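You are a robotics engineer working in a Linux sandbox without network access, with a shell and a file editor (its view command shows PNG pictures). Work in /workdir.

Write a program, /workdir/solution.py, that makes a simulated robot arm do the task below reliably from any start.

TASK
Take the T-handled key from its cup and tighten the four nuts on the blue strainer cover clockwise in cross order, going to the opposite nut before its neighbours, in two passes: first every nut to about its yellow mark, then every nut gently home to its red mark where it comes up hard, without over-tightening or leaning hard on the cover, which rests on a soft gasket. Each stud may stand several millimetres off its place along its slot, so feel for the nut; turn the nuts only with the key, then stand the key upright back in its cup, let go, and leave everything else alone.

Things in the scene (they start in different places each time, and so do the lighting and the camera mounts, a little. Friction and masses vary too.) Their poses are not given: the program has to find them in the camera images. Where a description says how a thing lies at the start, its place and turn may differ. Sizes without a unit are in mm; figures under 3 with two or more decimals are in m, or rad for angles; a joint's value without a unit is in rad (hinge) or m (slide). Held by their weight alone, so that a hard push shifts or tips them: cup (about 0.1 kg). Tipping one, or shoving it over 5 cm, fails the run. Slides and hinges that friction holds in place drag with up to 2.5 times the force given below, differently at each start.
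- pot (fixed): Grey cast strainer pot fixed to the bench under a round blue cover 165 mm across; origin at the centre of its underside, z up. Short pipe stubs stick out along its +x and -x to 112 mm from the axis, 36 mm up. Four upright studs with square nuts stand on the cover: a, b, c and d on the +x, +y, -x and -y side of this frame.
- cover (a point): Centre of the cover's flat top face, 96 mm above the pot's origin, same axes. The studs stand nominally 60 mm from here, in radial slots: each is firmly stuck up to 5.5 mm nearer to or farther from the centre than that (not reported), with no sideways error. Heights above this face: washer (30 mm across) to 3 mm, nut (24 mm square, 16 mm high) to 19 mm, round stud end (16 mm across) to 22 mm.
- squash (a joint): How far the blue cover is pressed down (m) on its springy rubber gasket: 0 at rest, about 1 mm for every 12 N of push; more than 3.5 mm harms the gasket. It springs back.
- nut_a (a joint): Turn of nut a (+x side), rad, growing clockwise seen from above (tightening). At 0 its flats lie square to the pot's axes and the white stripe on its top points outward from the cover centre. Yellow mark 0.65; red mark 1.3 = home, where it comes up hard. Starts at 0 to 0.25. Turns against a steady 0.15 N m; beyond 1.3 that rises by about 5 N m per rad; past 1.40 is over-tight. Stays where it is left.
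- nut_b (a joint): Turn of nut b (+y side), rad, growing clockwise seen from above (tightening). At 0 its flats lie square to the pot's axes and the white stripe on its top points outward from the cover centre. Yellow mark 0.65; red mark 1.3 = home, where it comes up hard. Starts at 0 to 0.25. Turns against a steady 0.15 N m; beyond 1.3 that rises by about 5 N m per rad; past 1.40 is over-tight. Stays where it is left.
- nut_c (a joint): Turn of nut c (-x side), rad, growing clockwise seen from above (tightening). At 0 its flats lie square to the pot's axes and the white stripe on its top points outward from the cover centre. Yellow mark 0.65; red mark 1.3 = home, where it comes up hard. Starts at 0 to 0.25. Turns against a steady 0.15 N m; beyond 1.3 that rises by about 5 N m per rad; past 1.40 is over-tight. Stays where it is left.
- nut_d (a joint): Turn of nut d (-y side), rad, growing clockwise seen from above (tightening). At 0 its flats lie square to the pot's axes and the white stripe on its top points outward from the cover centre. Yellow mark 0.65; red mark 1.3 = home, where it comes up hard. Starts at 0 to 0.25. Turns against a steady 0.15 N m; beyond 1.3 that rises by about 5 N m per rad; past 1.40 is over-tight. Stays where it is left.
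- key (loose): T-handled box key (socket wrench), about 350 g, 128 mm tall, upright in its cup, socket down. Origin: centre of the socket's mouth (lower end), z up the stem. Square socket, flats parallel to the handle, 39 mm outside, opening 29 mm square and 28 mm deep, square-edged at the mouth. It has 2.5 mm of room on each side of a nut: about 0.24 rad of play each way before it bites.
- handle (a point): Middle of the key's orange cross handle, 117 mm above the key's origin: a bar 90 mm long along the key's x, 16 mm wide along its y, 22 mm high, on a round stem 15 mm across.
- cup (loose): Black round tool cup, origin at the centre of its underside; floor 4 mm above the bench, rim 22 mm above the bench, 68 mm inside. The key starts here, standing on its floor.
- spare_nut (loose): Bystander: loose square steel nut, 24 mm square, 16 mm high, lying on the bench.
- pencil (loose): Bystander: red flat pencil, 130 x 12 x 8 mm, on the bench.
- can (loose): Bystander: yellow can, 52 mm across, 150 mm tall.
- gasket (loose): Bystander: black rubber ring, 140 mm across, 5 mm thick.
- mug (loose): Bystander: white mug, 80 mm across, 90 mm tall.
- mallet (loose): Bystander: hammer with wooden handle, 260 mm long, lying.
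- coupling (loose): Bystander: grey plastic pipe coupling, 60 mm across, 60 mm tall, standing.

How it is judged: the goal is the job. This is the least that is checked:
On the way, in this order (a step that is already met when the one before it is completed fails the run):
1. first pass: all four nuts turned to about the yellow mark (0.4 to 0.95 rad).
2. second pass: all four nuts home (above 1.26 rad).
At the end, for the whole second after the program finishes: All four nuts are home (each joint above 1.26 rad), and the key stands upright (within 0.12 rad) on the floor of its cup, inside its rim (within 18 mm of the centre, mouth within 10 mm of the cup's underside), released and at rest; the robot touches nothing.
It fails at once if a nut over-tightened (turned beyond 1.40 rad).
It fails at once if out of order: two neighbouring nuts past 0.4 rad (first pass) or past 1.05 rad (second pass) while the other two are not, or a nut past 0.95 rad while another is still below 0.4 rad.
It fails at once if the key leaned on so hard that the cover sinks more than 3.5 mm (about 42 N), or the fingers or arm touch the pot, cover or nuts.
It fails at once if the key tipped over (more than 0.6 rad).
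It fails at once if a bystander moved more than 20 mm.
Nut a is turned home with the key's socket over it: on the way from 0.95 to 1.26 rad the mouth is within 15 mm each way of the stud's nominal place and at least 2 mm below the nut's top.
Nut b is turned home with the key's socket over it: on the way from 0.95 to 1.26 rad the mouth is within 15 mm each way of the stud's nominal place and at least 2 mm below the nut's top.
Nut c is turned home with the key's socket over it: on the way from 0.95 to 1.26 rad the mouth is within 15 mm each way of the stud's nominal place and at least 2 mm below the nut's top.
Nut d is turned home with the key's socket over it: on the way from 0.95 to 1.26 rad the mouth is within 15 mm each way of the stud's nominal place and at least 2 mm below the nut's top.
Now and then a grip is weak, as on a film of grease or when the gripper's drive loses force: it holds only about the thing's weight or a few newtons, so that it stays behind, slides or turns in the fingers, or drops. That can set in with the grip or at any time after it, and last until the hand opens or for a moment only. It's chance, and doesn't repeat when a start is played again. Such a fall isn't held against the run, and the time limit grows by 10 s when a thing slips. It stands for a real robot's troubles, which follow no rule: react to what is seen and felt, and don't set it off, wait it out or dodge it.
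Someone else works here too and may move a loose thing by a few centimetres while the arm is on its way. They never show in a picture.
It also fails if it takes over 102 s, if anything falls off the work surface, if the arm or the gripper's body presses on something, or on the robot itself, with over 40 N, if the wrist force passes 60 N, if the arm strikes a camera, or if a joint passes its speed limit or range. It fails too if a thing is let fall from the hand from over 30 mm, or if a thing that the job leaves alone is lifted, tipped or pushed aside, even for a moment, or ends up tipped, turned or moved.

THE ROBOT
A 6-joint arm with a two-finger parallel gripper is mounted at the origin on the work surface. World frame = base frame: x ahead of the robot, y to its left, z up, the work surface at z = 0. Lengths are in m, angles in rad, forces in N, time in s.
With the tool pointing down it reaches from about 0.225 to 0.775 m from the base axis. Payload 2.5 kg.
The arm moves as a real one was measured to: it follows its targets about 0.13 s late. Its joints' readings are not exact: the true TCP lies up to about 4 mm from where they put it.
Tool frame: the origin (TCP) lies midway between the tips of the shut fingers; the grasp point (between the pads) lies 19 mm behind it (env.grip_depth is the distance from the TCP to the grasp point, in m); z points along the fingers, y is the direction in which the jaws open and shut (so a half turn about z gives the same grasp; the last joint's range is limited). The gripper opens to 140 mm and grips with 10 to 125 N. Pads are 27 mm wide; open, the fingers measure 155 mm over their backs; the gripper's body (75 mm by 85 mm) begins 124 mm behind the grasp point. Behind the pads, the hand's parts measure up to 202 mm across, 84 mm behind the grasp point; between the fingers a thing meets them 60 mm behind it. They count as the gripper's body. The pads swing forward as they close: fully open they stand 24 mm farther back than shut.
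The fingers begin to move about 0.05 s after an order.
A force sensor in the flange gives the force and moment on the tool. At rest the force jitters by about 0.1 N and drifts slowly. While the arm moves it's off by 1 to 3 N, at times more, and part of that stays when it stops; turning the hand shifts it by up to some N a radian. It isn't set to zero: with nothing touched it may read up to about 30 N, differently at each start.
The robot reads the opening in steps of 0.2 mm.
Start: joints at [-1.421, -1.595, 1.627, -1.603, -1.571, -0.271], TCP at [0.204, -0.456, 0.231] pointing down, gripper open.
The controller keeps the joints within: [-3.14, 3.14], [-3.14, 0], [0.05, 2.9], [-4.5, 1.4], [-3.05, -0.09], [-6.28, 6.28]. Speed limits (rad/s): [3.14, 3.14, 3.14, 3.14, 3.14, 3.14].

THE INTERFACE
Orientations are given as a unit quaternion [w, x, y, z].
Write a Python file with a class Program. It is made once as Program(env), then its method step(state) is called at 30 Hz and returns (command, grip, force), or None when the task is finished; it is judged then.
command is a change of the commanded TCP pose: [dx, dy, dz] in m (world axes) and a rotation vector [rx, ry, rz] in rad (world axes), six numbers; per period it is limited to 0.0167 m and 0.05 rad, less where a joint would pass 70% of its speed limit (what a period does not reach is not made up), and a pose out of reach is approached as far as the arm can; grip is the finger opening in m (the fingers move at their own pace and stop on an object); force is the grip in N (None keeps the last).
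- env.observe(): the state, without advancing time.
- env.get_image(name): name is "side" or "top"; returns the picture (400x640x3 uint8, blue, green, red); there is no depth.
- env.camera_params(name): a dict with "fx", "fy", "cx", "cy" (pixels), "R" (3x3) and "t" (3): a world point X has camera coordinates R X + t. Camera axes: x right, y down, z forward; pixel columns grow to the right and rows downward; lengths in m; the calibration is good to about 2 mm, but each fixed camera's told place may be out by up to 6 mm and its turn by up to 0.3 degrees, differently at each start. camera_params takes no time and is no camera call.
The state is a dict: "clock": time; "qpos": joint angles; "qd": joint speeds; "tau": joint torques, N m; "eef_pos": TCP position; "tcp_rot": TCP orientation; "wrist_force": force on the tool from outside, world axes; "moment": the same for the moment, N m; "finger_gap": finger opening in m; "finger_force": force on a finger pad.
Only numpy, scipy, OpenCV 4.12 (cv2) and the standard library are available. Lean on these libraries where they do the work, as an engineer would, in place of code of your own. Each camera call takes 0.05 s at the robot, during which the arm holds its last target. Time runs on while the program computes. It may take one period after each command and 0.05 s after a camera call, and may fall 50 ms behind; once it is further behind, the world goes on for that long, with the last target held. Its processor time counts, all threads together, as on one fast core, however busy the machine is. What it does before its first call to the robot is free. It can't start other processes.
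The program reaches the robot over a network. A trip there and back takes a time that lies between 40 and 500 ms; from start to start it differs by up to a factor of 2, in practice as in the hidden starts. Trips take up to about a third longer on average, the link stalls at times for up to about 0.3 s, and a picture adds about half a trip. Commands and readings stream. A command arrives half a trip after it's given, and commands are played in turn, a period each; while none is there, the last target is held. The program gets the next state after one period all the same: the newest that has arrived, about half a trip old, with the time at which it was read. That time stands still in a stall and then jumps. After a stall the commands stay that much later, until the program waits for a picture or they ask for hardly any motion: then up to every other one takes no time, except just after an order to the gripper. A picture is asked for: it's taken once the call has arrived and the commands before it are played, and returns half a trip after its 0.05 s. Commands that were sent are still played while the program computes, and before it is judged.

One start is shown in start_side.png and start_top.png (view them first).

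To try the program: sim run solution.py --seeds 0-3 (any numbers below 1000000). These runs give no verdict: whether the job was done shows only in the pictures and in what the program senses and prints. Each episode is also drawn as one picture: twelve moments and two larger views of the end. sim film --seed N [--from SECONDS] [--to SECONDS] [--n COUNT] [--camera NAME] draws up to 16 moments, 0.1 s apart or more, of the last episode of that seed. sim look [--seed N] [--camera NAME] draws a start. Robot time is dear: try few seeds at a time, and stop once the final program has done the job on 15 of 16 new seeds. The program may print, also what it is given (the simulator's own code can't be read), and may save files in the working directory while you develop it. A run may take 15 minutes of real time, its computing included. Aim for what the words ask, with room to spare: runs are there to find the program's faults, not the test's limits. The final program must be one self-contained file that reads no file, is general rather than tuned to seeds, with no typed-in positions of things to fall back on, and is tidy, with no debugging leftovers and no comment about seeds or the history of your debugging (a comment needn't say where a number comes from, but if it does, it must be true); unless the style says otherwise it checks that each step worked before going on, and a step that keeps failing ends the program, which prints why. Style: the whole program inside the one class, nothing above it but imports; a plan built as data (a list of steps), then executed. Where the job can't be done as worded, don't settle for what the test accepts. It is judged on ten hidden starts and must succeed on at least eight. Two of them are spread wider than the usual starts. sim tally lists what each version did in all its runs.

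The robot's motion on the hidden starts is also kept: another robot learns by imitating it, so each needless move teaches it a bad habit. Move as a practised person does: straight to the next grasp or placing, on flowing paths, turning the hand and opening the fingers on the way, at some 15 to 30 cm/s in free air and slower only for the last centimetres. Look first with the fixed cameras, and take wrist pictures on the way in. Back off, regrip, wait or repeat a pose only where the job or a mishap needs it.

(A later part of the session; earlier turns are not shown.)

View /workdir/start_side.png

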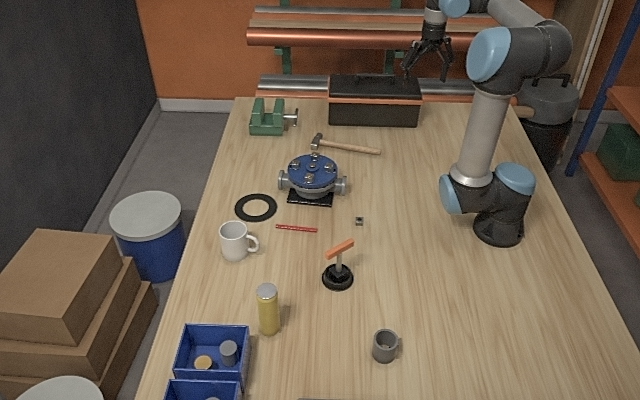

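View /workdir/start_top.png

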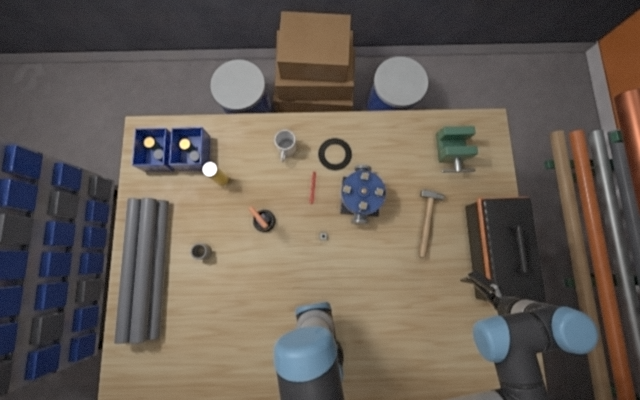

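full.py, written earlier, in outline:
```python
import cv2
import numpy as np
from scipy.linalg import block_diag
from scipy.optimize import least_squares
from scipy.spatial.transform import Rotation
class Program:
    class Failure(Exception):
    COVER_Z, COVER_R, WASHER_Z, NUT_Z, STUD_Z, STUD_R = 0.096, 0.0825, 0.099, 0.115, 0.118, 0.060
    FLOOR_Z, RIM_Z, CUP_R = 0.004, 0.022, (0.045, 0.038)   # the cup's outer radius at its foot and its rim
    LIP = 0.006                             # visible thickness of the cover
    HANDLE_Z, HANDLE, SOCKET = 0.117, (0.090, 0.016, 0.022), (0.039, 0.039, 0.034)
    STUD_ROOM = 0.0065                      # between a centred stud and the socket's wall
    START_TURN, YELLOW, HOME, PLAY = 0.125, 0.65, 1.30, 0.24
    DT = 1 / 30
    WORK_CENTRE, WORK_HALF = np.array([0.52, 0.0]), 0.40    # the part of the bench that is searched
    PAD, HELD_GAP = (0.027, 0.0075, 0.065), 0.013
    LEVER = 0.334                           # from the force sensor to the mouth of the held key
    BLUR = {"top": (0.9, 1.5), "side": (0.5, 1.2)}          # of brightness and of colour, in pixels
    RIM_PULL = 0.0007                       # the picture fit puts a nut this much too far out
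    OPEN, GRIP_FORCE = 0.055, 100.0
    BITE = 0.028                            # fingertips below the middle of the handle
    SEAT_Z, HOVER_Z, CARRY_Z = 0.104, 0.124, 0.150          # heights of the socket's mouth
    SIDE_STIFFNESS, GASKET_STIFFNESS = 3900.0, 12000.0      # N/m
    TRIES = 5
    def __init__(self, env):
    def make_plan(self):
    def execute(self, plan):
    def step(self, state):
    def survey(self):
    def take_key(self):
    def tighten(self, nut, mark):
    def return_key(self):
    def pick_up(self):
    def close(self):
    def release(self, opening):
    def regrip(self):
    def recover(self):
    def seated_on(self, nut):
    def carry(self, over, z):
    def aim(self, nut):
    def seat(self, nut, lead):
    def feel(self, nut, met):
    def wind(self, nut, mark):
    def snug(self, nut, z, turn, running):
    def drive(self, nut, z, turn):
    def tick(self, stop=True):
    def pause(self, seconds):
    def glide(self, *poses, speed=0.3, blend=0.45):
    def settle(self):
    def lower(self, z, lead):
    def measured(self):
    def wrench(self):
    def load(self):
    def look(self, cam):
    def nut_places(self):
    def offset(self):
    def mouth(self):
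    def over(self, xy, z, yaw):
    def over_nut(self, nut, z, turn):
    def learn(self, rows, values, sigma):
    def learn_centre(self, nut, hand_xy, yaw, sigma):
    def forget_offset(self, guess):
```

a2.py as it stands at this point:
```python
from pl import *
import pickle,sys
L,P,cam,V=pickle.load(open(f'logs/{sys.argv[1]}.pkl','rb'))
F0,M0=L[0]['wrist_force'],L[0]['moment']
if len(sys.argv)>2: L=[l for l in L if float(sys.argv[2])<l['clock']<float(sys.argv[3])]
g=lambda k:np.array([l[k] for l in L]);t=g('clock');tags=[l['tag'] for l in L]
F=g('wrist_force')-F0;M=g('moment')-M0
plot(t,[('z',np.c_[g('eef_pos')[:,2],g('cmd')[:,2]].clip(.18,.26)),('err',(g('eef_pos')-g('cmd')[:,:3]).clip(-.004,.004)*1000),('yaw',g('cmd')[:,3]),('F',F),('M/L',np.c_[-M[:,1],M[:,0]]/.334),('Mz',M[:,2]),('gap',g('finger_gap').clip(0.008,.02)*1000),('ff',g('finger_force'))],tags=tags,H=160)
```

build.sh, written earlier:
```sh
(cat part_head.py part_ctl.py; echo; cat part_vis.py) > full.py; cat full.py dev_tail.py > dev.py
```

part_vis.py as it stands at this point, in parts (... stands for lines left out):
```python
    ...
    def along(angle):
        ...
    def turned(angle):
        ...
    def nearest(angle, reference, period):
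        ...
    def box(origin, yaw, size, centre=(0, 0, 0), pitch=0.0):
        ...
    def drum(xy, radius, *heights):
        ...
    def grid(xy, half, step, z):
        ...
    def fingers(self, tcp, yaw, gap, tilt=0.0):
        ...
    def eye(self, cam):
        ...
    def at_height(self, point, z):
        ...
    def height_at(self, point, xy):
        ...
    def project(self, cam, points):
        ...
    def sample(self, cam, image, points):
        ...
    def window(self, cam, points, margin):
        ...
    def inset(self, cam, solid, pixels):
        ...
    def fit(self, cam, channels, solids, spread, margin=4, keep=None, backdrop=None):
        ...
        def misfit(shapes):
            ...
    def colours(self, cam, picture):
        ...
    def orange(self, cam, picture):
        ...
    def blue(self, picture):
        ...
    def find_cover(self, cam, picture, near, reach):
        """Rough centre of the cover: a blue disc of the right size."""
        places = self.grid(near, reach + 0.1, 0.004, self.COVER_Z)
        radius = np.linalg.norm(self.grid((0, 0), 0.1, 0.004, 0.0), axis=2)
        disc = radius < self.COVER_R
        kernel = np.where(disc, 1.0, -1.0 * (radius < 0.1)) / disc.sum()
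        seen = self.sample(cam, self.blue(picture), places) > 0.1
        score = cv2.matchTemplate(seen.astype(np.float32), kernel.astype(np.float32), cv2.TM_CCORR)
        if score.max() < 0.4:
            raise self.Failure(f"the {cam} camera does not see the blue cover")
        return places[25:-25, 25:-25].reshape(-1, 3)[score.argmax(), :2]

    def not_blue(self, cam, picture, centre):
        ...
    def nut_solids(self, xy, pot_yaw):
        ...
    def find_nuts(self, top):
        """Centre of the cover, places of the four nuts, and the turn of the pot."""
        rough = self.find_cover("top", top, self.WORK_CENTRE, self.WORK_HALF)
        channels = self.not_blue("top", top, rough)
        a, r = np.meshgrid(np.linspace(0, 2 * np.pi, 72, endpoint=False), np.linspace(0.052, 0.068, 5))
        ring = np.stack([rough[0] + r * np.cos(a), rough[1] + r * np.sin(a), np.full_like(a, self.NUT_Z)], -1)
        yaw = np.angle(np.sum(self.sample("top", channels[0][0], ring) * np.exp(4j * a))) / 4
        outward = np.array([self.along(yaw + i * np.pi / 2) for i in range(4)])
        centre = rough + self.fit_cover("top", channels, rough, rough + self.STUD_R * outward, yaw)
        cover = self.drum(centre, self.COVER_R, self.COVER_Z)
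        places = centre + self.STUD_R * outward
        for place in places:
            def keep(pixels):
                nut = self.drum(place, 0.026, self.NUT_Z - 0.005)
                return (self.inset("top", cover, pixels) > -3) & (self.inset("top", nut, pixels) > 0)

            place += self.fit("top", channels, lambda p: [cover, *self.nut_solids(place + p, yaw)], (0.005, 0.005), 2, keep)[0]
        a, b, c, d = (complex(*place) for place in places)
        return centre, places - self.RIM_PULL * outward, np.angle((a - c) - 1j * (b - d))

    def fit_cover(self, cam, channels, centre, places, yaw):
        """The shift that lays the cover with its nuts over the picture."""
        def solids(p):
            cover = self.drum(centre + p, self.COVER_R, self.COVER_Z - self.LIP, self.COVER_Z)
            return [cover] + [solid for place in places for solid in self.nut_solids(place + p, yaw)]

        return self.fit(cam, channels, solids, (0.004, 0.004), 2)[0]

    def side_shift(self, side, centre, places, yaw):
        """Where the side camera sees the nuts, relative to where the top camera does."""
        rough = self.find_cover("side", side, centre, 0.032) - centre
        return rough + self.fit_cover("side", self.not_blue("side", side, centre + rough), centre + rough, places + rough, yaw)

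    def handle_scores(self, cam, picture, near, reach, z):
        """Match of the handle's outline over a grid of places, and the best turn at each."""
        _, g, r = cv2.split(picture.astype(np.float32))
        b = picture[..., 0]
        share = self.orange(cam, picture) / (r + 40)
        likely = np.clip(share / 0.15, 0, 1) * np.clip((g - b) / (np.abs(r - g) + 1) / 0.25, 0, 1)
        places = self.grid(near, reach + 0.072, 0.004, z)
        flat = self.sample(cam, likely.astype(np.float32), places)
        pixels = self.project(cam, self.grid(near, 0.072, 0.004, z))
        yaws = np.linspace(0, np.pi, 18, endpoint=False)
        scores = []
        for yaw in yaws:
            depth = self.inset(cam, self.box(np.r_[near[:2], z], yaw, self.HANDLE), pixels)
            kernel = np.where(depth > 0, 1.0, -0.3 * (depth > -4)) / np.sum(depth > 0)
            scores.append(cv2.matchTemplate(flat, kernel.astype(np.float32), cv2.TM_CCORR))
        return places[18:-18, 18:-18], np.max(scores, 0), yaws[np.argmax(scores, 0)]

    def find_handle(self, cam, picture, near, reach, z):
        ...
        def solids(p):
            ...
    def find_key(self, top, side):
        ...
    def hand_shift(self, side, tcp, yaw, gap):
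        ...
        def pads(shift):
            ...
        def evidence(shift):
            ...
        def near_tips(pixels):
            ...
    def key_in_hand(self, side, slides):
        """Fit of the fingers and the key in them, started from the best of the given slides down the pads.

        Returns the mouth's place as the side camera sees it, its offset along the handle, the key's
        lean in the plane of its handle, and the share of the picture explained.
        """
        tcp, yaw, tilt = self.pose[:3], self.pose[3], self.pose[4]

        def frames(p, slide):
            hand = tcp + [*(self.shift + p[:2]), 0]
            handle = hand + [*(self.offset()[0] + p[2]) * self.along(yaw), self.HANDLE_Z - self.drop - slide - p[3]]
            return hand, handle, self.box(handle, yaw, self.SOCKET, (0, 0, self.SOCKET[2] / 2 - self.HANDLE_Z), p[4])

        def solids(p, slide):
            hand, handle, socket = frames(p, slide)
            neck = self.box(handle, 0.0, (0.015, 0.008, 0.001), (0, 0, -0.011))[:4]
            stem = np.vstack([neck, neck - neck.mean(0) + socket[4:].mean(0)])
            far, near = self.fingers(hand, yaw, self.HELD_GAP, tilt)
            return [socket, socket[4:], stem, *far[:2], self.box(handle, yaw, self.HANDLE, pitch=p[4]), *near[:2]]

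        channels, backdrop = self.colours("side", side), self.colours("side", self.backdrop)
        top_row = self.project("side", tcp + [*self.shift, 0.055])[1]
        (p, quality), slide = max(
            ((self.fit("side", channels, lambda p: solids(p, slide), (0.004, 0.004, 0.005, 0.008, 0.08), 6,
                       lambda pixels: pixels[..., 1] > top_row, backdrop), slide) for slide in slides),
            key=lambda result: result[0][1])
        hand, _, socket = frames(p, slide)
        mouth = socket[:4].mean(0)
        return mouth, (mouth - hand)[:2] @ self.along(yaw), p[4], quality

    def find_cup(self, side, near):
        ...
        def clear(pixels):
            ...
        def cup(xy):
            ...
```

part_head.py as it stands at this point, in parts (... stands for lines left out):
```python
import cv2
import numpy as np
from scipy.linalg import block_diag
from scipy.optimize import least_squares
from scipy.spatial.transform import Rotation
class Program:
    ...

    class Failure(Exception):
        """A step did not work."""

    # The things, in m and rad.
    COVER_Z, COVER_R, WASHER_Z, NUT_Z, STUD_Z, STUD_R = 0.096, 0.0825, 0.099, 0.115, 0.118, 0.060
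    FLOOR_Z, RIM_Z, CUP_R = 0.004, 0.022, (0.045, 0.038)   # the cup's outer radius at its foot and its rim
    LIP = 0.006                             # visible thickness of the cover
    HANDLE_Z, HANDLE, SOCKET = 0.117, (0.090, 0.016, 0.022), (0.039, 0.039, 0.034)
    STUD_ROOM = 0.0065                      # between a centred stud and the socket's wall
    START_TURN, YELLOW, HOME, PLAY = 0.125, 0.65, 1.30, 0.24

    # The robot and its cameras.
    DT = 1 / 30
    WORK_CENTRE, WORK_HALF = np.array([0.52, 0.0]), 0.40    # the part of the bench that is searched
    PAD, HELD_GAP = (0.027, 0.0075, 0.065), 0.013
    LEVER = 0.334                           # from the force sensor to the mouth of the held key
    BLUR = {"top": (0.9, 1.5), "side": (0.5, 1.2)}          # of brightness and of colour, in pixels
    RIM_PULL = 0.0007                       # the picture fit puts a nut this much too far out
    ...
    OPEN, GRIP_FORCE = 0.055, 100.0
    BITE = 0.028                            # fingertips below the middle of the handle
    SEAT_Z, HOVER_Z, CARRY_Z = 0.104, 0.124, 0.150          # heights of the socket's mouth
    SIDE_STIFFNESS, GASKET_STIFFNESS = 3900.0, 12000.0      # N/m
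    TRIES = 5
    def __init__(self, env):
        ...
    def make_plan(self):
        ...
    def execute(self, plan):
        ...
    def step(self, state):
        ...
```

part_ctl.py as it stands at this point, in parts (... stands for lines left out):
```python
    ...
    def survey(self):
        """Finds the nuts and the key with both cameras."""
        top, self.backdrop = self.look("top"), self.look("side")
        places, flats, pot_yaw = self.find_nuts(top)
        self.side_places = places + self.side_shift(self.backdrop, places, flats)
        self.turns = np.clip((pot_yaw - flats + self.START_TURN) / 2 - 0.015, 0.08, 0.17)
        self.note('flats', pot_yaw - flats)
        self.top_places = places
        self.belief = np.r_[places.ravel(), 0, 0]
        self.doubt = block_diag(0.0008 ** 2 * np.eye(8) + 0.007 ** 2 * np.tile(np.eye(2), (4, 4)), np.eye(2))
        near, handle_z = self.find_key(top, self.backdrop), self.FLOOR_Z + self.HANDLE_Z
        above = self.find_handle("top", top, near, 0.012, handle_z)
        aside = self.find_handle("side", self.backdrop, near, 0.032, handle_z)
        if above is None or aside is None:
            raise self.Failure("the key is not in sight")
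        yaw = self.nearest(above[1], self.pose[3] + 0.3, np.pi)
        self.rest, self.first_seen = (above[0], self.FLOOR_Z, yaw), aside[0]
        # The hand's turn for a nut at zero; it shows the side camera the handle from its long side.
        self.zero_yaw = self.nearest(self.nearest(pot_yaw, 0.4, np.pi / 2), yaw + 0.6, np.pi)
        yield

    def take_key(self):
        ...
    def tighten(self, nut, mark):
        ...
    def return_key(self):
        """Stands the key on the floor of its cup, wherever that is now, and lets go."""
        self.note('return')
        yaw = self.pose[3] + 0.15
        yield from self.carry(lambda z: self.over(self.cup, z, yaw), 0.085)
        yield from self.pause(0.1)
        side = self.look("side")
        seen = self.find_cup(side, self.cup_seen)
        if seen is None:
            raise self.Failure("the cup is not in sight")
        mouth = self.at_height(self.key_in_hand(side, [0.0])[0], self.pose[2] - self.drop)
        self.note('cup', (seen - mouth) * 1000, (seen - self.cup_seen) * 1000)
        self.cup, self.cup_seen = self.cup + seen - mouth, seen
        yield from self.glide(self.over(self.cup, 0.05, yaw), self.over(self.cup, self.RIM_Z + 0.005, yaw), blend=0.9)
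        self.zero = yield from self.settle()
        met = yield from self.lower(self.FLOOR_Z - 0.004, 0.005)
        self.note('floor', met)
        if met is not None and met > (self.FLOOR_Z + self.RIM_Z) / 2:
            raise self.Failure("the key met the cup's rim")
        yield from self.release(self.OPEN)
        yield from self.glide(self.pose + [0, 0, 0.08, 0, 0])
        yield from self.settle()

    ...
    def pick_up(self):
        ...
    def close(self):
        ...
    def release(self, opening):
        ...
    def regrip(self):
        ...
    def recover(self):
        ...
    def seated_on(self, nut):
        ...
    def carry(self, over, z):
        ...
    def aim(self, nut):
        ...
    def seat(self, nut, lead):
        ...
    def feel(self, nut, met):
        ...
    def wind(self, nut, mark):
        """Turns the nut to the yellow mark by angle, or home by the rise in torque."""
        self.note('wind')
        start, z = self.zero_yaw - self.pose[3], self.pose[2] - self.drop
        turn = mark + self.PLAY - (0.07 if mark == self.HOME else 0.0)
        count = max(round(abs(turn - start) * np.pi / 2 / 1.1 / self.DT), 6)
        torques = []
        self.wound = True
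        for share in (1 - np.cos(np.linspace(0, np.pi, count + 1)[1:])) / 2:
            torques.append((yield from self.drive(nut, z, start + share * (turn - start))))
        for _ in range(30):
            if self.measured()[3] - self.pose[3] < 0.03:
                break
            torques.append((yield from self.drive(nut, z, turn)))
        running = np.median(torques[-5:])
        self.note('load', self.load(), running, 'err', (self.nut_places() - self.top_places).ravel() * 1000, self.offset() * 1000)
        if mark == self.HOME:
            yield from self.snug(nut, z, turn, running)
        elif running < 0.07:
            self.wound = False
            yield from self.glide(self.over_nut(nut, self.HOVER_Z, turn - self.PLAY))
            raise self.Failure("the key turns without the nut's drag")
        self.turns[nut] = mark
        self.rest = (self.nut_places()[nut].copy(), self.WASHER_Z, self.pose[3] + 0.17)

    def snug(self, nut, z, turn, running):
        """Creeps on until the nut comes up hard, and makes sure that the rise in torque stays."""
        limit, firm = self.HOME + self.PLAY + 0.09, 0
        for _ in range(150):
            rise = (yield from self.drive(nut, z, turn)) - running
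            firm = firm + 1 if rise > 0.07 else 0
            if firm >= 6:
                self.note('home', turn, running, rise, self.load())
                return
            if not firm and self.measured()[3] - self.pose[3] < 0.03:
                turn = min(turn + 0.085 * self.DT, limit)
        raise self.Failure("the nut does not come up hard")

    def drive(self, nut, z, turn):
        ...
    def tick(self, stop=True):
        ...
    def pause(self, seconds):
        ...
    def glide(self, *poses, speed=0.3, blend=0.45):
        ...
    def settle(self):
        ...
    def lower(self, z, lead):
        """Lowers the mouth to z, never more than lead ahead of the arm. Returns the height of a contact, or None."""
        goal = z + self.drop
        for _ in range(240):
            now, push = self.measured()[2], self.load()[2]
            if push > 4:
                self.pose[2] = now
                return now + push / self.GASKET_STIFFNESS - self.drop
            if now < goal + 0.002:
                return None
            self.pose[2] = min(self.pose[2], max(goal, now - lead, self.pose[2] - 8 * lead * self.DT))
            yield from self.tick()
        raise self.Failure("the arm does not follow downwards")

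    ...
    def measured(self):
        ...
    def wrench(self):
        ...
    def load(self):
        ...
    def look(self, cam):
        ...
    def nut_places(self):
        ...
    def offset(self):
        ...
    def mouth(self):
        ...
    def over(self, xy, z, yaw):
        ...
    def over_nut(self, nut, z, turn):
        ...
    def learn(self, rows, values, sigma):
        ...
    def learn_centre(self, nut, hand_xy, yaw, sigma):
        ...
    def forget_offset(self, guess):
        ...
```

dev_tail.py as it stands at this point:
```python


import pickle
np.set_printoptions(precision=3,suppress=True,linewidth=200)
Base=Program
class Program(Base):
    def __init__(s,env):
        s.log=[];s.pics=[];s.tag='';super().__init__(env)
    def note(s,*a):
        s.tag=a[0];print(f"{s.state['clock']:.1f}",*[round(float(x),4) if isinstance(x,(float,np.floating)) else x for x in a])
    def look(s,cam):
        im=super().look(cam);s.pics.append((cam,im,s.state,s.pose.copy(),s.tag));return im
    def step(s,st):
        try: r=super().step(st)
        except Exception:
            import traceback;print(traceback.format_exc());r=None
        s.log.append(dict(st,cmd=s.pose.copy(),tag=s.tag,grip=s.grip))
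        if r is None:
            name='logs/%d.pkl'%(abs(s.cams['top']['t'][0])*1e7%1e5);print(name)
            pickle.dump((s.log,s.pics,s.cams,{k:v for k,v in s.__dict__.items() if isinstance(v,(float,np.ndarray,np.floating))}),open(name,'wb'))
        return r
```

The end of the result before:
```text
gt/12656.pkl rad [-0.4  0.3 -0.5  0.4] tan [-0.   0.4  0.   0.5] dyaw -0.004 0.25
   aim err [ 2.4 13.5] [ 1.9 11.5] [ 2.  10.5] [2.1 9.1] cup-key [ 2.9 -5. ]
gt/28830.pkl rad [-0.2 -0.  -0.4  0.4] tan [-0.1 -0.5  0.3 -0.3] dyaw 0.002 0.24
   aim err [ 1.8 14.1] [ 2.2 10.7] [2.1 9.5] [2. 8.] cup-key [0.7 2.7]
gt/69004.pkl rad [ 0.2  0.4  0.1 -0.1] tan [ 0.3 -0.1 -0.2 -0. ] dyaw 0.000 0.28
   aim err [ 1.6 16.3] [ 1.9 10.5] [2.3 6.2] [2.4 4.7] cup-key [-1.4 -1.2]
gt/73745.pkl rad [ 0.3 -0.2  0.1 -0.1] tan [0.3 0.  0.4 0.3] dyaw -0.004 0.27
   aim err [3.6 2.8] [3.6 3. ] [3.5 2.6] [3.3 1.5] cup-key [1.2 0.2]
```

```bash
cd /workdir; cat > g5.py <<'E'
from full import *
import pickle,glob,time
np.set_printoptions(precision=1,suppress=True,linewidth=200)
v=Program.__new__(Program);res={};o=[]
for f in sorted(glob.glob('gt/*.pkl')):
    L,P,v.cams,V=pickle.load(open(f,'rb'));T=V['belief'][:8].reshape(4,2);top,side=P[0][1],P[1][1];v.backdrop=side
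    c,E,yaw=v.find_nuts(top)
    v.pose=P[3][3];v.drop=.089;v.belief=V['belief']*0;v.shift=v.hand_shift(P[2][1],P[2][3][:3],P[2][3][3],.055)[0]
    seen,off,_,q=v.key_in_hand(P[3][1],[0.]);m=v.at_height(seen,v.pose[2]-v.drop);v.belief=V['belief'];true=m-v.mouth()
    r0=v.find_cover('side',side,c,.032)-c
    res.setdefault('rough',[]).append((E+r0-true-T).mean(0)*1000)
    inv=v.not_blue('side',side,c+r0);col=v.colours('side',side)
    for name,ch in(('inv',inv),('col',col),('chr',col[1:])):
      for mode in(0,1,2):
        r=r0.copy()
        for it in range(2):
          def S(p):
            n=[s for e in E for s in v.nut_solids(e+r+p,yaw)[mode==1:]]
            return n if mode<2 else [v.drum(c+r+p,.0825,.096)]+n
          kp=(lambda px:v.inset('side',v.drum(c+r,.0825,.096),px)>1.5) if mode<2 else (lambda px:v.inset('side',v.drum(c+r-[0,.02],.0925,.096),px)>0)
          r=r+v.fit('side',ch,S,(.004,.004),4,kp)[0]
        res.setdefault((name,mode),[]).append((E+r-true-T).mean(0)*1000)
    u,w=v.project('side',np.r_[T.mean(0)+true,.11]).astype(int);cc=cv2.resize(P[3][1][w-45:w+35,u-40:u+40],None,fx=6,fy=6,interpolation=2)
    for s in [v.nut_solids(t+true,yaw)[1] for t in T]+[v.drum(c+(T-E).mean(0)+true,.0825,.096),v.box(seen+[0,0,.017],v.pose[3],v.SOCKET)]: cv2.polylines(cc,[cv2.convexHull(((v.project('side',s)-[u-40,w-45]+.5)*6).astype(np.int32))],True,(0,255,0))
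    o.append(cc)
cv2.imwrite('z.png',np.hstack(o[:4]))
for k,r in res.items(): print(k,np.mean(r,0),np.std(r,0),*r[:6])
E
python3 g5.py
```

View /workdir/z.png

```text
rough [ 4.  12.8] [1.4 2.6] [6.  9.4] [ 2.  14.4] [ 3.8 16.1] [ 4.1 11.4]
('inv', 0) [1.7 2.5] [0.6 1.1] [0.9 3.1] [1.9 3.6] [2.4 2.3] [1.3 0.8]
('inv', 1) [1.7 4.9] [0.5 2.6] [1.3 9. ] [1.6 4.3] [2.6 4.4] [1.4 1.8]
('inv', 2) [2.3 2.7] [0.9 2.3] [1.2 3.2] [2.  6.1] [2.7 1.7] [ 3.5 -0.1]
('col', 0) [1.4 2.7] [0.4 1.3] [0.9 4. ] [1.3 4. ] [1.9 1.9] [1.5 0.9]
('col', 1) [1.3 7.2] [0.2 5. ] [1.  7.7] [1.2 4.3] [ 1.6 15. ] [1.4 1.7]
('col', 2) [2.3 2.6] [0.7 2.1] [1.2 2.5] [1.9 6. ] [2.7 1. ] [3.2 0.7]
('chr', 0) [1.4 1.7] [0.5 0.5] [1.  1.9] [1.  2.3] [2.3 1.9] [1.5 0.9]
('chr', 1) [1.6 6.7] [0.4 2.4] [1.7 8.8] [1.  4.8] [2.2 9.5] [1.6 3.9]
('chr', 2) [2.3 2.8] [0.9 2. ] [1.  3.1] [1.7 6. ] [2.9 1.7] [3.4 0.7]
```

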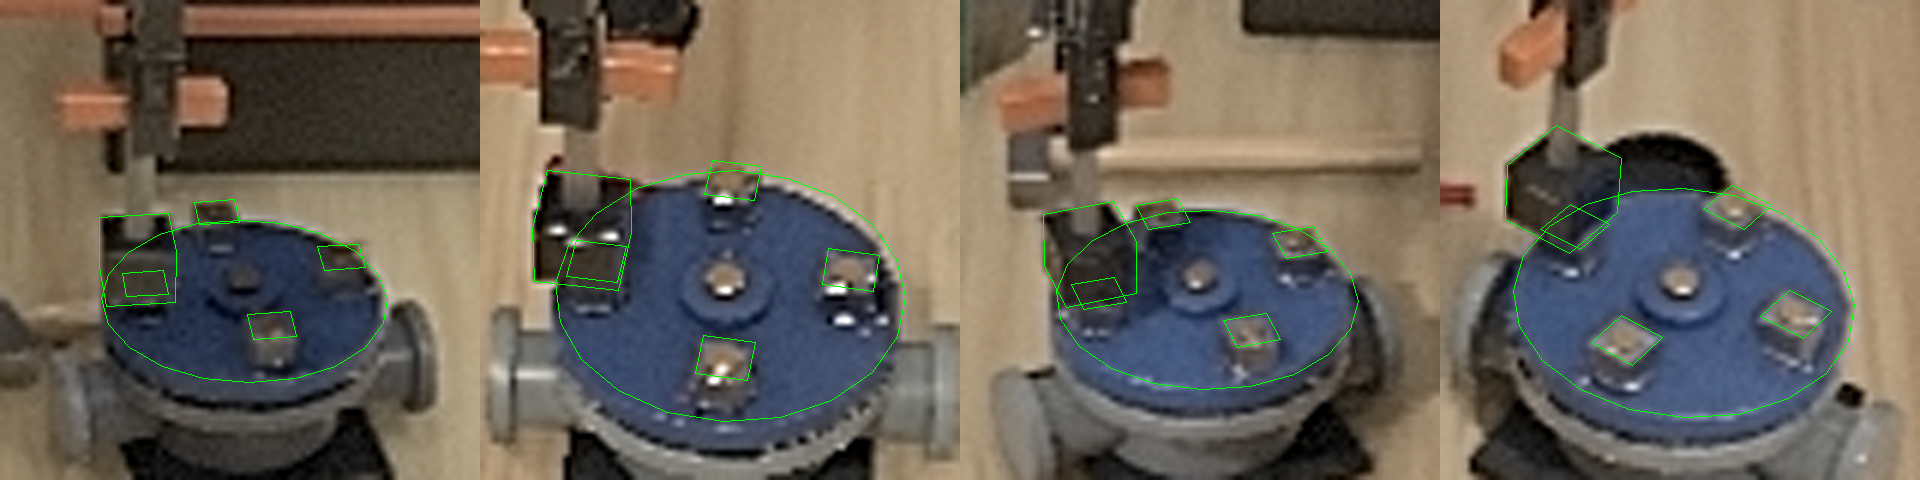

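```bash
cd /workdir; python3 - <<'E'
s=open('part_vis.py').read()
a=s.index("    def fit_cover");b=s.index("    def handle_scores")
s=s[:a]+'''    def side_shift(self, side, centre, places, yaw):
        """Where the side camera sees the nuts, relative to where the top camera does."""
        def solids(p):
            return [solid for place in places for solid in self.nut_solids(place + shift + p, yaw)]

        def on_cover(pixels):
            return self.inset("side", self.drum(centre + shift, self.COVER_R, self.COVER_Z), pixels) > 1.5

        shift = self.find_cover("side", side, centre, 0.032) - centre
        for _ in range(2):
            shift = shift + self.fit("side", self.colours("side", side)[1:], solids, (0.004, 0.004), keep=on_cover)[0]
        return shift

'''+s[b:]
s=s.replace('''        centre = rough + self.fit_cover("top", channels, rough, rough + self.STUD_R * outward, yaw)
''','''
        def whole(p):
            nuts = [self.nut_solids(rough + p + self.STUD_R * way, yaw)[0] for way in outward]
            return [self.drum(rough + p, self.COVER_R, self.COVER_Z - 0.006, self.COVER_Z)] + nuts

        centre = rough + self.fit("top", channels, whole, (0.004, 0.004), 2)[0]
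''')
s=s.replace("places = self.grid(near, reach + 0.1, 0.004, self.COVER_Z)","places = self.grid(near, reach + 0.1, 0.004, self.COVER_Z - 0.008)")
s=s.replace('''        tcp, yaw, tilt = self.pose[:3], self.pose[3], self.pose[4]
''','''        tcp, (yaw, tilt) = self.pose[:3], self.pose[3:]
''')
open('part_vis.py','w').write(s)
s=open('part_head.py').read()
s=s.replace("\n    LIP = 0.006                             # visible thickness of the cover","")
open('part_head.py','w').write(s)
s=open('part_ctl.py').read()
a=s.index("        places, flats, pot_yaw");b=s.index("        self.top_places")
s=s[:a]+'''        centre, places, pot_yaw = self.find_nuts(top)
        self.side_places = places + self.side_shift(self.backdrop, centre, places, pot_yaw)
        self.turns = np.full(4, self.START_TURN)
'''+s[b:]
s=s.replace("0.0008 ** 2 * np.eye(8)","0.0006 ** 2 * np.eye(8)")
a=s.index("        yield from self.carry(lambda z: self.over(self.cup");b=s.index("        yield from self.release(self.OPEN)")
s=s[:a]+'''        yield from self.carry(lambda z: self.over(self.cup, z, yaw), 0.11)
        yield from self.pause(0.1)
        side = self.look("side")
        seen = self.find_cup(side, self.cup_seen)
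        if seen is None:
            raise self.Failure("the cup is not in sight")
        mouth = self.at_height(self.key_in_hand(side, [0.0])[0], self.pose[2] - self.drop)
        self.note('cup', (seen - mouth) * 1000, (seen - self.cup_seen) * 1000)
        self.cup, self.cup_seen = self.cup + seen - mouth, seen
        above = self.RIM_Z + 0.004 + 0.006 * self.shifted
        yield from self.glide(self.over(self.cup, 0.06, yaw), self.over(self.cup, above, yaw), blend=0.9)
        for nudge in ((0, 0), (0, -0.006), (0, 0.006), (0.006, 0), (-0.006, 0)):
            yield from self.glide(np.r_[self.pose[:2], above + self.drop, self.pose[3:]], self.over(self.cup + nudge, above, yaw))
            self.zero = yield from self.settle()
            met = yield from self.lower(self.FLOOR_Z - 0.006 * self.shifted, 0.002 if self.shifted else 0.003)
            self.note('floor', met)
            if met is None or met < (self.FLOOR_Z + self.RIM_Z) / 2:
                break
        else:
            raise self.Failure("the key keeps meeting the cup's rim")
'''+s[b:]
s=s.replace("if now < goal + 0.002:","if now < goal + 0.002 and self.pose[2] <= goal:")
s=s.replace("self.HOME + self.PLAY + 0.09, 0","self.HOME + self.PLAY + 0.06 + 0.2 * running, 0")
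open('part_ctl.py','w').write(s)
s=open('dev_tail.py').read()
s=s.replace("s.tag=a[0];print(","s.tag=a[0]\n        if a[0] in('lower','wind','feel','return','tighten'):return\n        if a[0]=='load':a=a[:3]\n        print(")
open('dev_tail.py','w').write(s)
E
sh build.sh; python3 g5.py | grep -E "rough|chr', 0"; sim run dev.py --seeds 4-11 | grep -v drawn
```

```text
rough [3.1 5.8] [1.  2.6] [2.1 1.4] [2.1 6.4] [4.  7.9] [4.1 7.4]
('chr', 0) [1.5 1.5] [0.5 0.5] [1.  1.6] [1.1 2.1] [2.3 1.6] [1.6 0.8]
seed 4: ran (61.77 s, 0.51 s of it while the program computed)
  peaks (forces smoothed over 0.04 s; joint_speed as a share of its limit): {'wrist_N': 7.31, 'joint_speed': 0.52}
  printed:
    3.2 hand [3.422 4.963] 0.8251 top [ 0.483 -0.213] 0.7208 side [ 0.489 -0.212] (array([ 0.488, -0.211]), np.float64(0.8238786592089232))
    4.7 closed 13.032 97.9997
    7.9 sight 1.1841 5.1334 -0.0096 0.8161 [ 3.121 -0.362]
    9.3 met 0.1146
    10.4 wall [0.593 0.805] -2.3381
    11.6 wall [-0.805  0.593] -0.5339
    14.4 load [ 0.908 -0.191  0.484  0.303] 0.3058
    19.0 load [1.05  0.118 0.379 0.22 ] 0.2283
    23.4 load [0.925 0.016 0.422 0.171] 0.1715
    28.0 load [ 1.03  -0.343 -0.135  0.286] 0.286
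    32.1 load [ 0.695  0.277 -0.745  0.324] 0.3248
    33.8 home 1.6088 0.3248 0.1321 [0.653 0.188 0.239 0.457]
    38.6 load [ 0.791  0.456 -0.761  0.239] 0.2407
    40.5 home 1.606 0.2407 0.2319 [ 0.685  0.199 -0.044  0.473]
    44.9 load [ 0.492  0.536 -0.122  0.176] 0.1933
    46.5 home 1.5947 0.1933 0.179 [ 0.544  0.28  -0.1    0.372]
    51.1 load [ 0.731  0.393 -0.228  0.301] 0.3014
    52.9 home 1.606 0.3014 0.1766 [ 0.651  0.157 -0.035  0.478]
    56.0 cup [1.312 3.34 ] [2.073 6.227]
    59.1 floor None
    done: four nuts home, key back in its cup
    logs/70213.pkl
seed 5: ran (27.05 s, 0.27 s of it while the program computed)
  peaks (forces smoothed over 0.04 s; joint_speed as a share of its limit): {'wrist_N': 7.51, 'joint_speed': 0.34}
  printed:
    4.7 hand [1.958 2.895] 0.7678 top [0.575 0.118] 0.6476 side [0.579 0.124] (array([0.579, 0.124]), np.float64(0.6099856859744244))
    5.9 closed 13.032 97.7739
    8.2 sight -3.5339 1.3108 -0.0058 0.8493 [ 4.081 -2.962]
    11.4 load [ 1.384 -0.72   1.149  0.01 ] 0.0096
    tighten[0, 0.65]: the key turns without the nut's drag
    14.8 load [ 1.213 -0.76   0.947 -0.066] -0.1658
    tighten[0, 0.65]: the key turns without the nut's drag
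    18.3 load [ 1.255 -0.76   0.344 -0.106] -0.172
    tighten[0, 0.65]: the key turns without the nut's drag
    21.8 load [ 1.236 -0.768  0.216 -0.033] -0.1531
    tighten[0, 0.65]: the key turns without the nut's drag
    25.3 load [ 1.258 -0.789  0.644 -0.091] -0.1794
    tighten[0, 0.65]: the key turns without the nut's drag
    stopped: this step keeps failing
    logs/56096.pkl
seed 6: ran (62.09 s, 0.6 s of it while the program computed)
  peaks (forces smoothed over 0.04 s; joint_speed as a share of its limit): {'wrist_N': 6.19, 'joint_speed': 0.57}
  printed:
    3.9 hand [-1.507  1.387] 0.9346 top [ 0.517 -0.077] -0.9288 side [ 0.516 -0.075] (array([ 0.516, -0.071]), np.float64(2.1825166112609304))
    5.3 closed 13.032 97.6287
    7.3 sight 0.5518 -2.9398 0.0342 0.5503 [3.758 0.679]
    8.8 met 0.1143
    10.0 wall [ 0.958 -0.285] -2.1454
    11.4 wall [0.285 0.958] -0.4285
    14.4 load [1.167 0.362 0.909 0.45 ] 0.4427
    19.3 load [ 0.772  0.531 -0.498  0.383] 0.3667
    24.0 load [ 1.061  0.49  -0.705  0.439] 0.4439
    28.7 load [ 0.124  0.69  -0.903  0.446] 0.4457
    33.1 load [0.233 0.778 0.327 0.479] 0.4837
    34.9 home 1.606 0.4837 0.2037 [ 0.273  0.511 -0.124  0.687]
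    39.5 load [ 0.112  0.718 -0.104  0.429] 0.4261
    41.3 home 1.6032 0.4261 0.1657 [ 0.185  0.5   -0.311  0.592]
    46.0 load [0.304 0.555 0.509 0.482] 0.4822
    47.8 home 1.6032 0.4822 0.2006 [ 0.205  0.529 -0.307  0.683]
    52.7 load [0.083 0.785 0.69  0.476] 0.4772
    54.5 home 1.6032 0.4772 0.1948 [0.249 0.471 0.255 0.672]
    56.3 cup [ 0.072 -3.582] [ 3.97  -0.434]
    59.4 floor None
    done: four nuts home, key back in its cup
    logs/32829.pkl
seed 7: ran (61.4 s, 0.47 s of it while the program computed)
  peaks (forces smoothed over 0.04 s; joint_speed as a share of its limit): {'wrist_N': 6.86, 'joint_speed': 0.52}
  printed:
    5.1 hand [ 0.037 -0.132] 0.8021 top [0.456 0.267] 0.4004 side [0.462 0.268] (array([0.462, 0.267]), np.float64(0.4220338571784604))
    6.5 closed 13.032 98.3435
    9.8 sight -2.8493 1.3021 0.0108 0.8409 [ 2.163 -1.498]
    13.4 load [ 1.12  -0.101  0.298  0.255] 0.2574
    18.1 load [ 0.791  0.213 -0.243  0.2  ] 0.1998
    22.6 load [0.686 0.188 0.321 0.195] 0.1944
    27.1 load [1.082 0.187 0.35  0.182] 0.187
    31.3 load [0.528 0.712 0.707 0.285] 0.2846
    33.1 home 1.606 0.2846 0.1952 [0.504 0.686 0.494 0.48 ]
    37.6 load [0.281 0.721 0.55  0.236] 0.2449
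    39.4 home 1.6032 0.2449 0.2019 [0.478 0.736 0.884 0.447]
    44.1 load [ 0.261  0.771 -0.425  0.228] 0.2304
    45.8 home 1.6003 0.2304 0.1973 [ 0.407  0.769 -0.467  0.428]
    50.3 load [0.574 0.723 0.736 0.218] 0.2179
    52.0 home 1.5975 0.2179 0.1885 [0.596 0.656 0.682 0.406]
    55.6 cup [-2.949 -0.034] [-1.479  2.245]
    58.7 floor None
    done: four nuts home, key back in its cup
    logs/33710.pkl
seed 8: ran (60.41 s, 0.41 s of it while the program computed)
  peaks (forces smoothed over 0.04 s; joint_speed as a share of its limit): {'wrist_N': 7.9, 'joint_speed': 0.56}
  printed:
    3.3 hand [ -3.635 -15.249] 0.8543 top [ 0.47 -0.16] 0.4321 side [ 0.464 -0.165] (array([ 0.464, -0.17 ]), np.float64(0.4378736869376301))
    4.5 closed 13.032 98.3184
    7.3 sight -5.0499 2.0862 0.0177 0.7092 [3.12  0.413]
    8.7 met 0.1148
    9.7 wall [0.997 0.073] -2.3684
    11.0 wall [-0.073  0.997] 0.0587
    13.9 load [ 1.042  0.51  -0.1    0.389] 0.3854
    18.5 load [0.985 0.181 0.96  0.255] 0.2532
    23.3 load [ 0.87   0.379 -0.194  0.205] 0.2057
    27.9 load [0.6   0.459 0.464 0.23 ] 0.2323
    32.0 load [ 0.408  0.739 -0.837  0.423] 0.4234
    33.8 home 1.6088 0.4234 0.2127 [ 0.277  0.535 -0.151  0.636]
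    38.2 load [ 0.302  0.97  -0.627  0.29 ] 0.2902
    39.8 home 1.5918 0.2902 0.1539 [0.26  0.671 0.24  0.444]
    44.4 load [ 0.228  0.967 -0.317  0.239] 0.2393
    46.0 home 1.5862 0.2393 0.1838 [0.179 0.708 0.355 0.423]
    50.6 load [ 0.184  0.863 -0.767  0.265] 0.2723
    52.2 home 1.589 0.2723 0.1746 [ 0.289  0.625 -0.311  0.447]
    54.7 cup [-0.219  4.35 ] [1.86  6.456]
    57.8 floor None
    done: four nuts home, key back in its cup
    logs/32293.pkl
seed 9: ran (58.77 s, 0.43 s of it while the program computed)
  peaks (forces smoothed over 0.04 s; joint_speed as a share of its limit): {'wrist_N': 9.95, 'joint_speed': 0.51}
  printed:
    4.0 hand [ 3.704 17.175] 0.7184 top [0.459 0.069] -0.5558 side [0.454 0.08 ] (array([0.454, 0.081]), np.float64(2.565632478340912))
    5.4 closed 13.032 97.7079
    7.5 sight -0.8778 0.9273 0.0019 0.7148 [-4.899 -6.386]
    8.8 met 0.1151
    9.7 wall [0.977 0.214] -3.3758
    11.2 wall [-0.214  0.977] 3.1428
    14.0 load [1.428 0.04  1.116 0.38 ] 0.3702
    18.4 load [ 1.153 -0.099  0.481  0.409] 0.4081
    22.8 load [1.28  0.005 1.289 0.368] 0.3629
    27.2 load [ 0.954  0.509 -0.624  0.221] 0.2209
    31.1 load [0.707 0.472 0.378 0.315] 0.3149
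    32.9 home 1.6032 0.3149 0.1762 [ 0.631  0.522 -0.395  0.491]
    37.3 load [ 0.834  0.508 -0.281  0.365] 0.3668
    39.1 home 1.606 0.3668 0.1632 [ 0.718  0.431 -0.323  0.53 ]
    43.5 load [ 0.753  0.561 -0.426  0.319] 0.3049
    45.2 home 1.6032 0.3049 0.2164 [0.685 0.591 0.242 0.521]
    49.5 load [0.495 0.518 0.052 0.163] 0.1859
    51.1 home 1.5862 0.1859 0.189 [0.603 0.476 0.374 0.375]
    53.4 cup [-3.259 -1.795] [-1.244 -1.936]
    56.1 floor None
    done: four nuts home, key back in its cup
    logs/71290.pkl
seed 10: ran (3.47 s, 0.29 s of it while the program computed)
  peaks (forces smoothed over 0.04 s; joint_speed as a share of its limit): {'wrist_N': 0.02, 'joint_speed': 0.0}
  printed:
    survey: the side camera does not see the blue cover
    survey: the side camera does not see the blue cover
    survey: the side camera does not see the blue cover
    survey: the side camera does not see the blue cover
    survey: the side camera does not see the blue cover
    stopped: this step keeps failing
    logs/46921.pkl
seed 11: ran (63.04 s, 0.45 s of it while the program computed)
  peaks (forces smoothed over 0.04 s; joint_speed as a share of its limit): {'wrist_N': 10.66, 'joint_speed': 0.54}
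  printed:
    2.9 hand [ 8.809 -6.372] 0.8272 top [ 0.445 -0.227] -1.2061 side [ 0.459 -0.236] (array([ 0.458, -0.235]), np.float64(1.9004306134193871))
    4.4 closed 13.032 98.1031
    7.6 sight -3.5473 1.2739 0.0102 0.802 [8.66  1.046]
    9.1 met 0.1152
    10.5 wall [ 0.967 -0.253] -0.282
    11.6 wall [0.253 0.967] -3.4609
    14.5 load [ 0.623  1.098 -0.428  0.194] 0.197
    19.3 load [1.07  0.939 1.127 0.306] 0.3204
    24.0 load [ 0.421  1.254 -0.363  0.248] 0.2575
    28.6 load [ 0.319  1.097 -0.857  0.215] 0.2161
    32.8 load [-0.015  1.151 -0.09   0.192] 0.1939
    34.6 home 1.6003 0.1939 0.192 [0.049 0.922 0.213 0.386]
    39.3 load [0.119 1.233 0.501 0.297] 0.2966
    41.3 home 1.6145 0.2966 0.1811 [0.019 0.908 0.177 0.478]
    46.0 load [-0.082  1.145  0.261  0.24 ] 0.2526
    47.9 home 1.6117 0.2526 0.1869 [-0.044  0.843  0.294  0.44 ]
    52.4 load [ 0.022  1.016 -1.04   0.204] 0.2041
    54.5 home 1.6088 0.2041 0.2067 [ 0.104  0.843 -0.028  0.411]
    57.3 cup [0.245 4.625] [1.078 7.834]
    60.3 floor None
    done: four nuts home, key back in its cup
    logs/80672.pkl
8 run
```

```bash
cd /workdir; python3 a2.py 56096; python3 - <<'E'
import pickle,cv2,numpy as np
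from scipy.spatial.transform import Rotation
np.set_printoptions(precision=3,suppress=True,linewidth=200)
L,P,c,V=pickle.load(open('logs/46921.pkl','rb'));cv2.imwrite('z2.png',np.hstack([P[0][1],P[1][1]]))
import glob
for f in glob.glob('logs/*.pkl'):
    L,P,c,V=pickle.load(open(f,'rb'))
    if len(L)<100: continue
    i=[k for k in range(1,len(L)) if L[k]['tag']=='lower' and L[k-1]['tag']!='lower']
    print(f,L[0]['moment'],L[0]['cmd'][3].round(2),np.array([L[k]['cmd'][3] for k in i]),np.array([L[k]['moment'][2] for k in i]))
E
```

View /workdir/z.png

View /workdir/z2.png

```text
logs/56096.pkl [-0.419 -0.042 -0.17 ] -1.15 [-0.234 -0.452 -0.452 -0.452 -0.452] [0.151 0.068 0.071 0.054 0.069]
logs/32829.pkl [ 0.215  0.099 -0.212] -1.15 [-0.289 -0.289 -0.289 -0.289 -0.289 -0.814 -0.814 -0.814 -0.814] [-0.35  -0.346 -0.34  -0.331 -0.341 -0.267 -0.27  -0.284 -0.286]
logs/69004.pkl [-0.007 -0.032  0.024] -1.15 [ 0.382  0.382  0.321  0.366  0.366  0.382  0.382 -0.188 -0.188 -0.188 -0.188] [ 0.007  0.001 -0.003 -0.009  0.002 -0.001  0.001  0.013  0.003  0.002  0.009]
logs/80672.pkl [ 0.019  0.001 -0.02 ] -1.15 [-0.256 -0.256 -0.256 -0.256 -0.256 -0.781 -0.781 -0.781 -0.781] [ 0.025  0.03   0.033  0.031  0.037 -0.003  0.011 -0.     0.007]
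logs/12656.pkl [0.017 0.005 0.004] -1.15 [ 0.093  0.092  0.093  0.093  0.108 -0.418 -0.418 -0.418 -0.418] [0.034 0.034 0.033 0.046 0.037 0.012 0.022 0.01  0.015]
logs/73745.pkl [ 0.166 -0.011  0.048] -1.15 [0.95  0.95  0.992 0.902 0.992 0.422 0.422 0.422 0.422] [0.09  0.09  0.086 0.092 0.094 0.077 0.08  0.072 0.075]
logs/32293.pkl [ 0.071 -0.015  0.004] -1.15 [ 0.073  0.073  0.073  0.073  0.073 -0.452 -0.452 -0.452 -0.452] [-0.068 -0.077 -0.08  -0.08  -0.087 -0.058 -0.061 -0.057 -0.064]
logs/33710.pkl [-0.109 -0.042 -0.055] -1.15 [-0.184 -0.184 -0.184 -0.184 -0.709 -0.709 -0.709 -0.709] [-0.029 -0.032 -0.027 -0.035 -0.053 -0.066 -0.058 -0.049]
logs/71290.pkl [-0.054  0.001  0.036] -1.15 [ 0.215  0.215  0.215  0.215  0.215 -0.31  -0.31  -0.31  -0.31 ] [0.008 0.003 0.005 0.002 0.007 0.053 0.042 0.051 0.038]
logs/70213.pkl [-0.03   0.174  0.05 ] -1.15 [0.936 0.936 0.936 0.936 0.936 0.411 0.411 0.411 0.411] [ 0.01   0.008  0.015  0.014  0.013  0.015 -0.     0.008  0.012]
logs/28830.pkl [ 0.049 -0.11   0.026] -1.15 [-0.092 -0.092 -0.081 -0.081 -0.1   -0.126 -0.633 -0.633 -0.633 -0.633] [ 0.     0.002 -0.004 -0.004 -0.01  -0.01   0.011  0.013  0.007  0.001]
```

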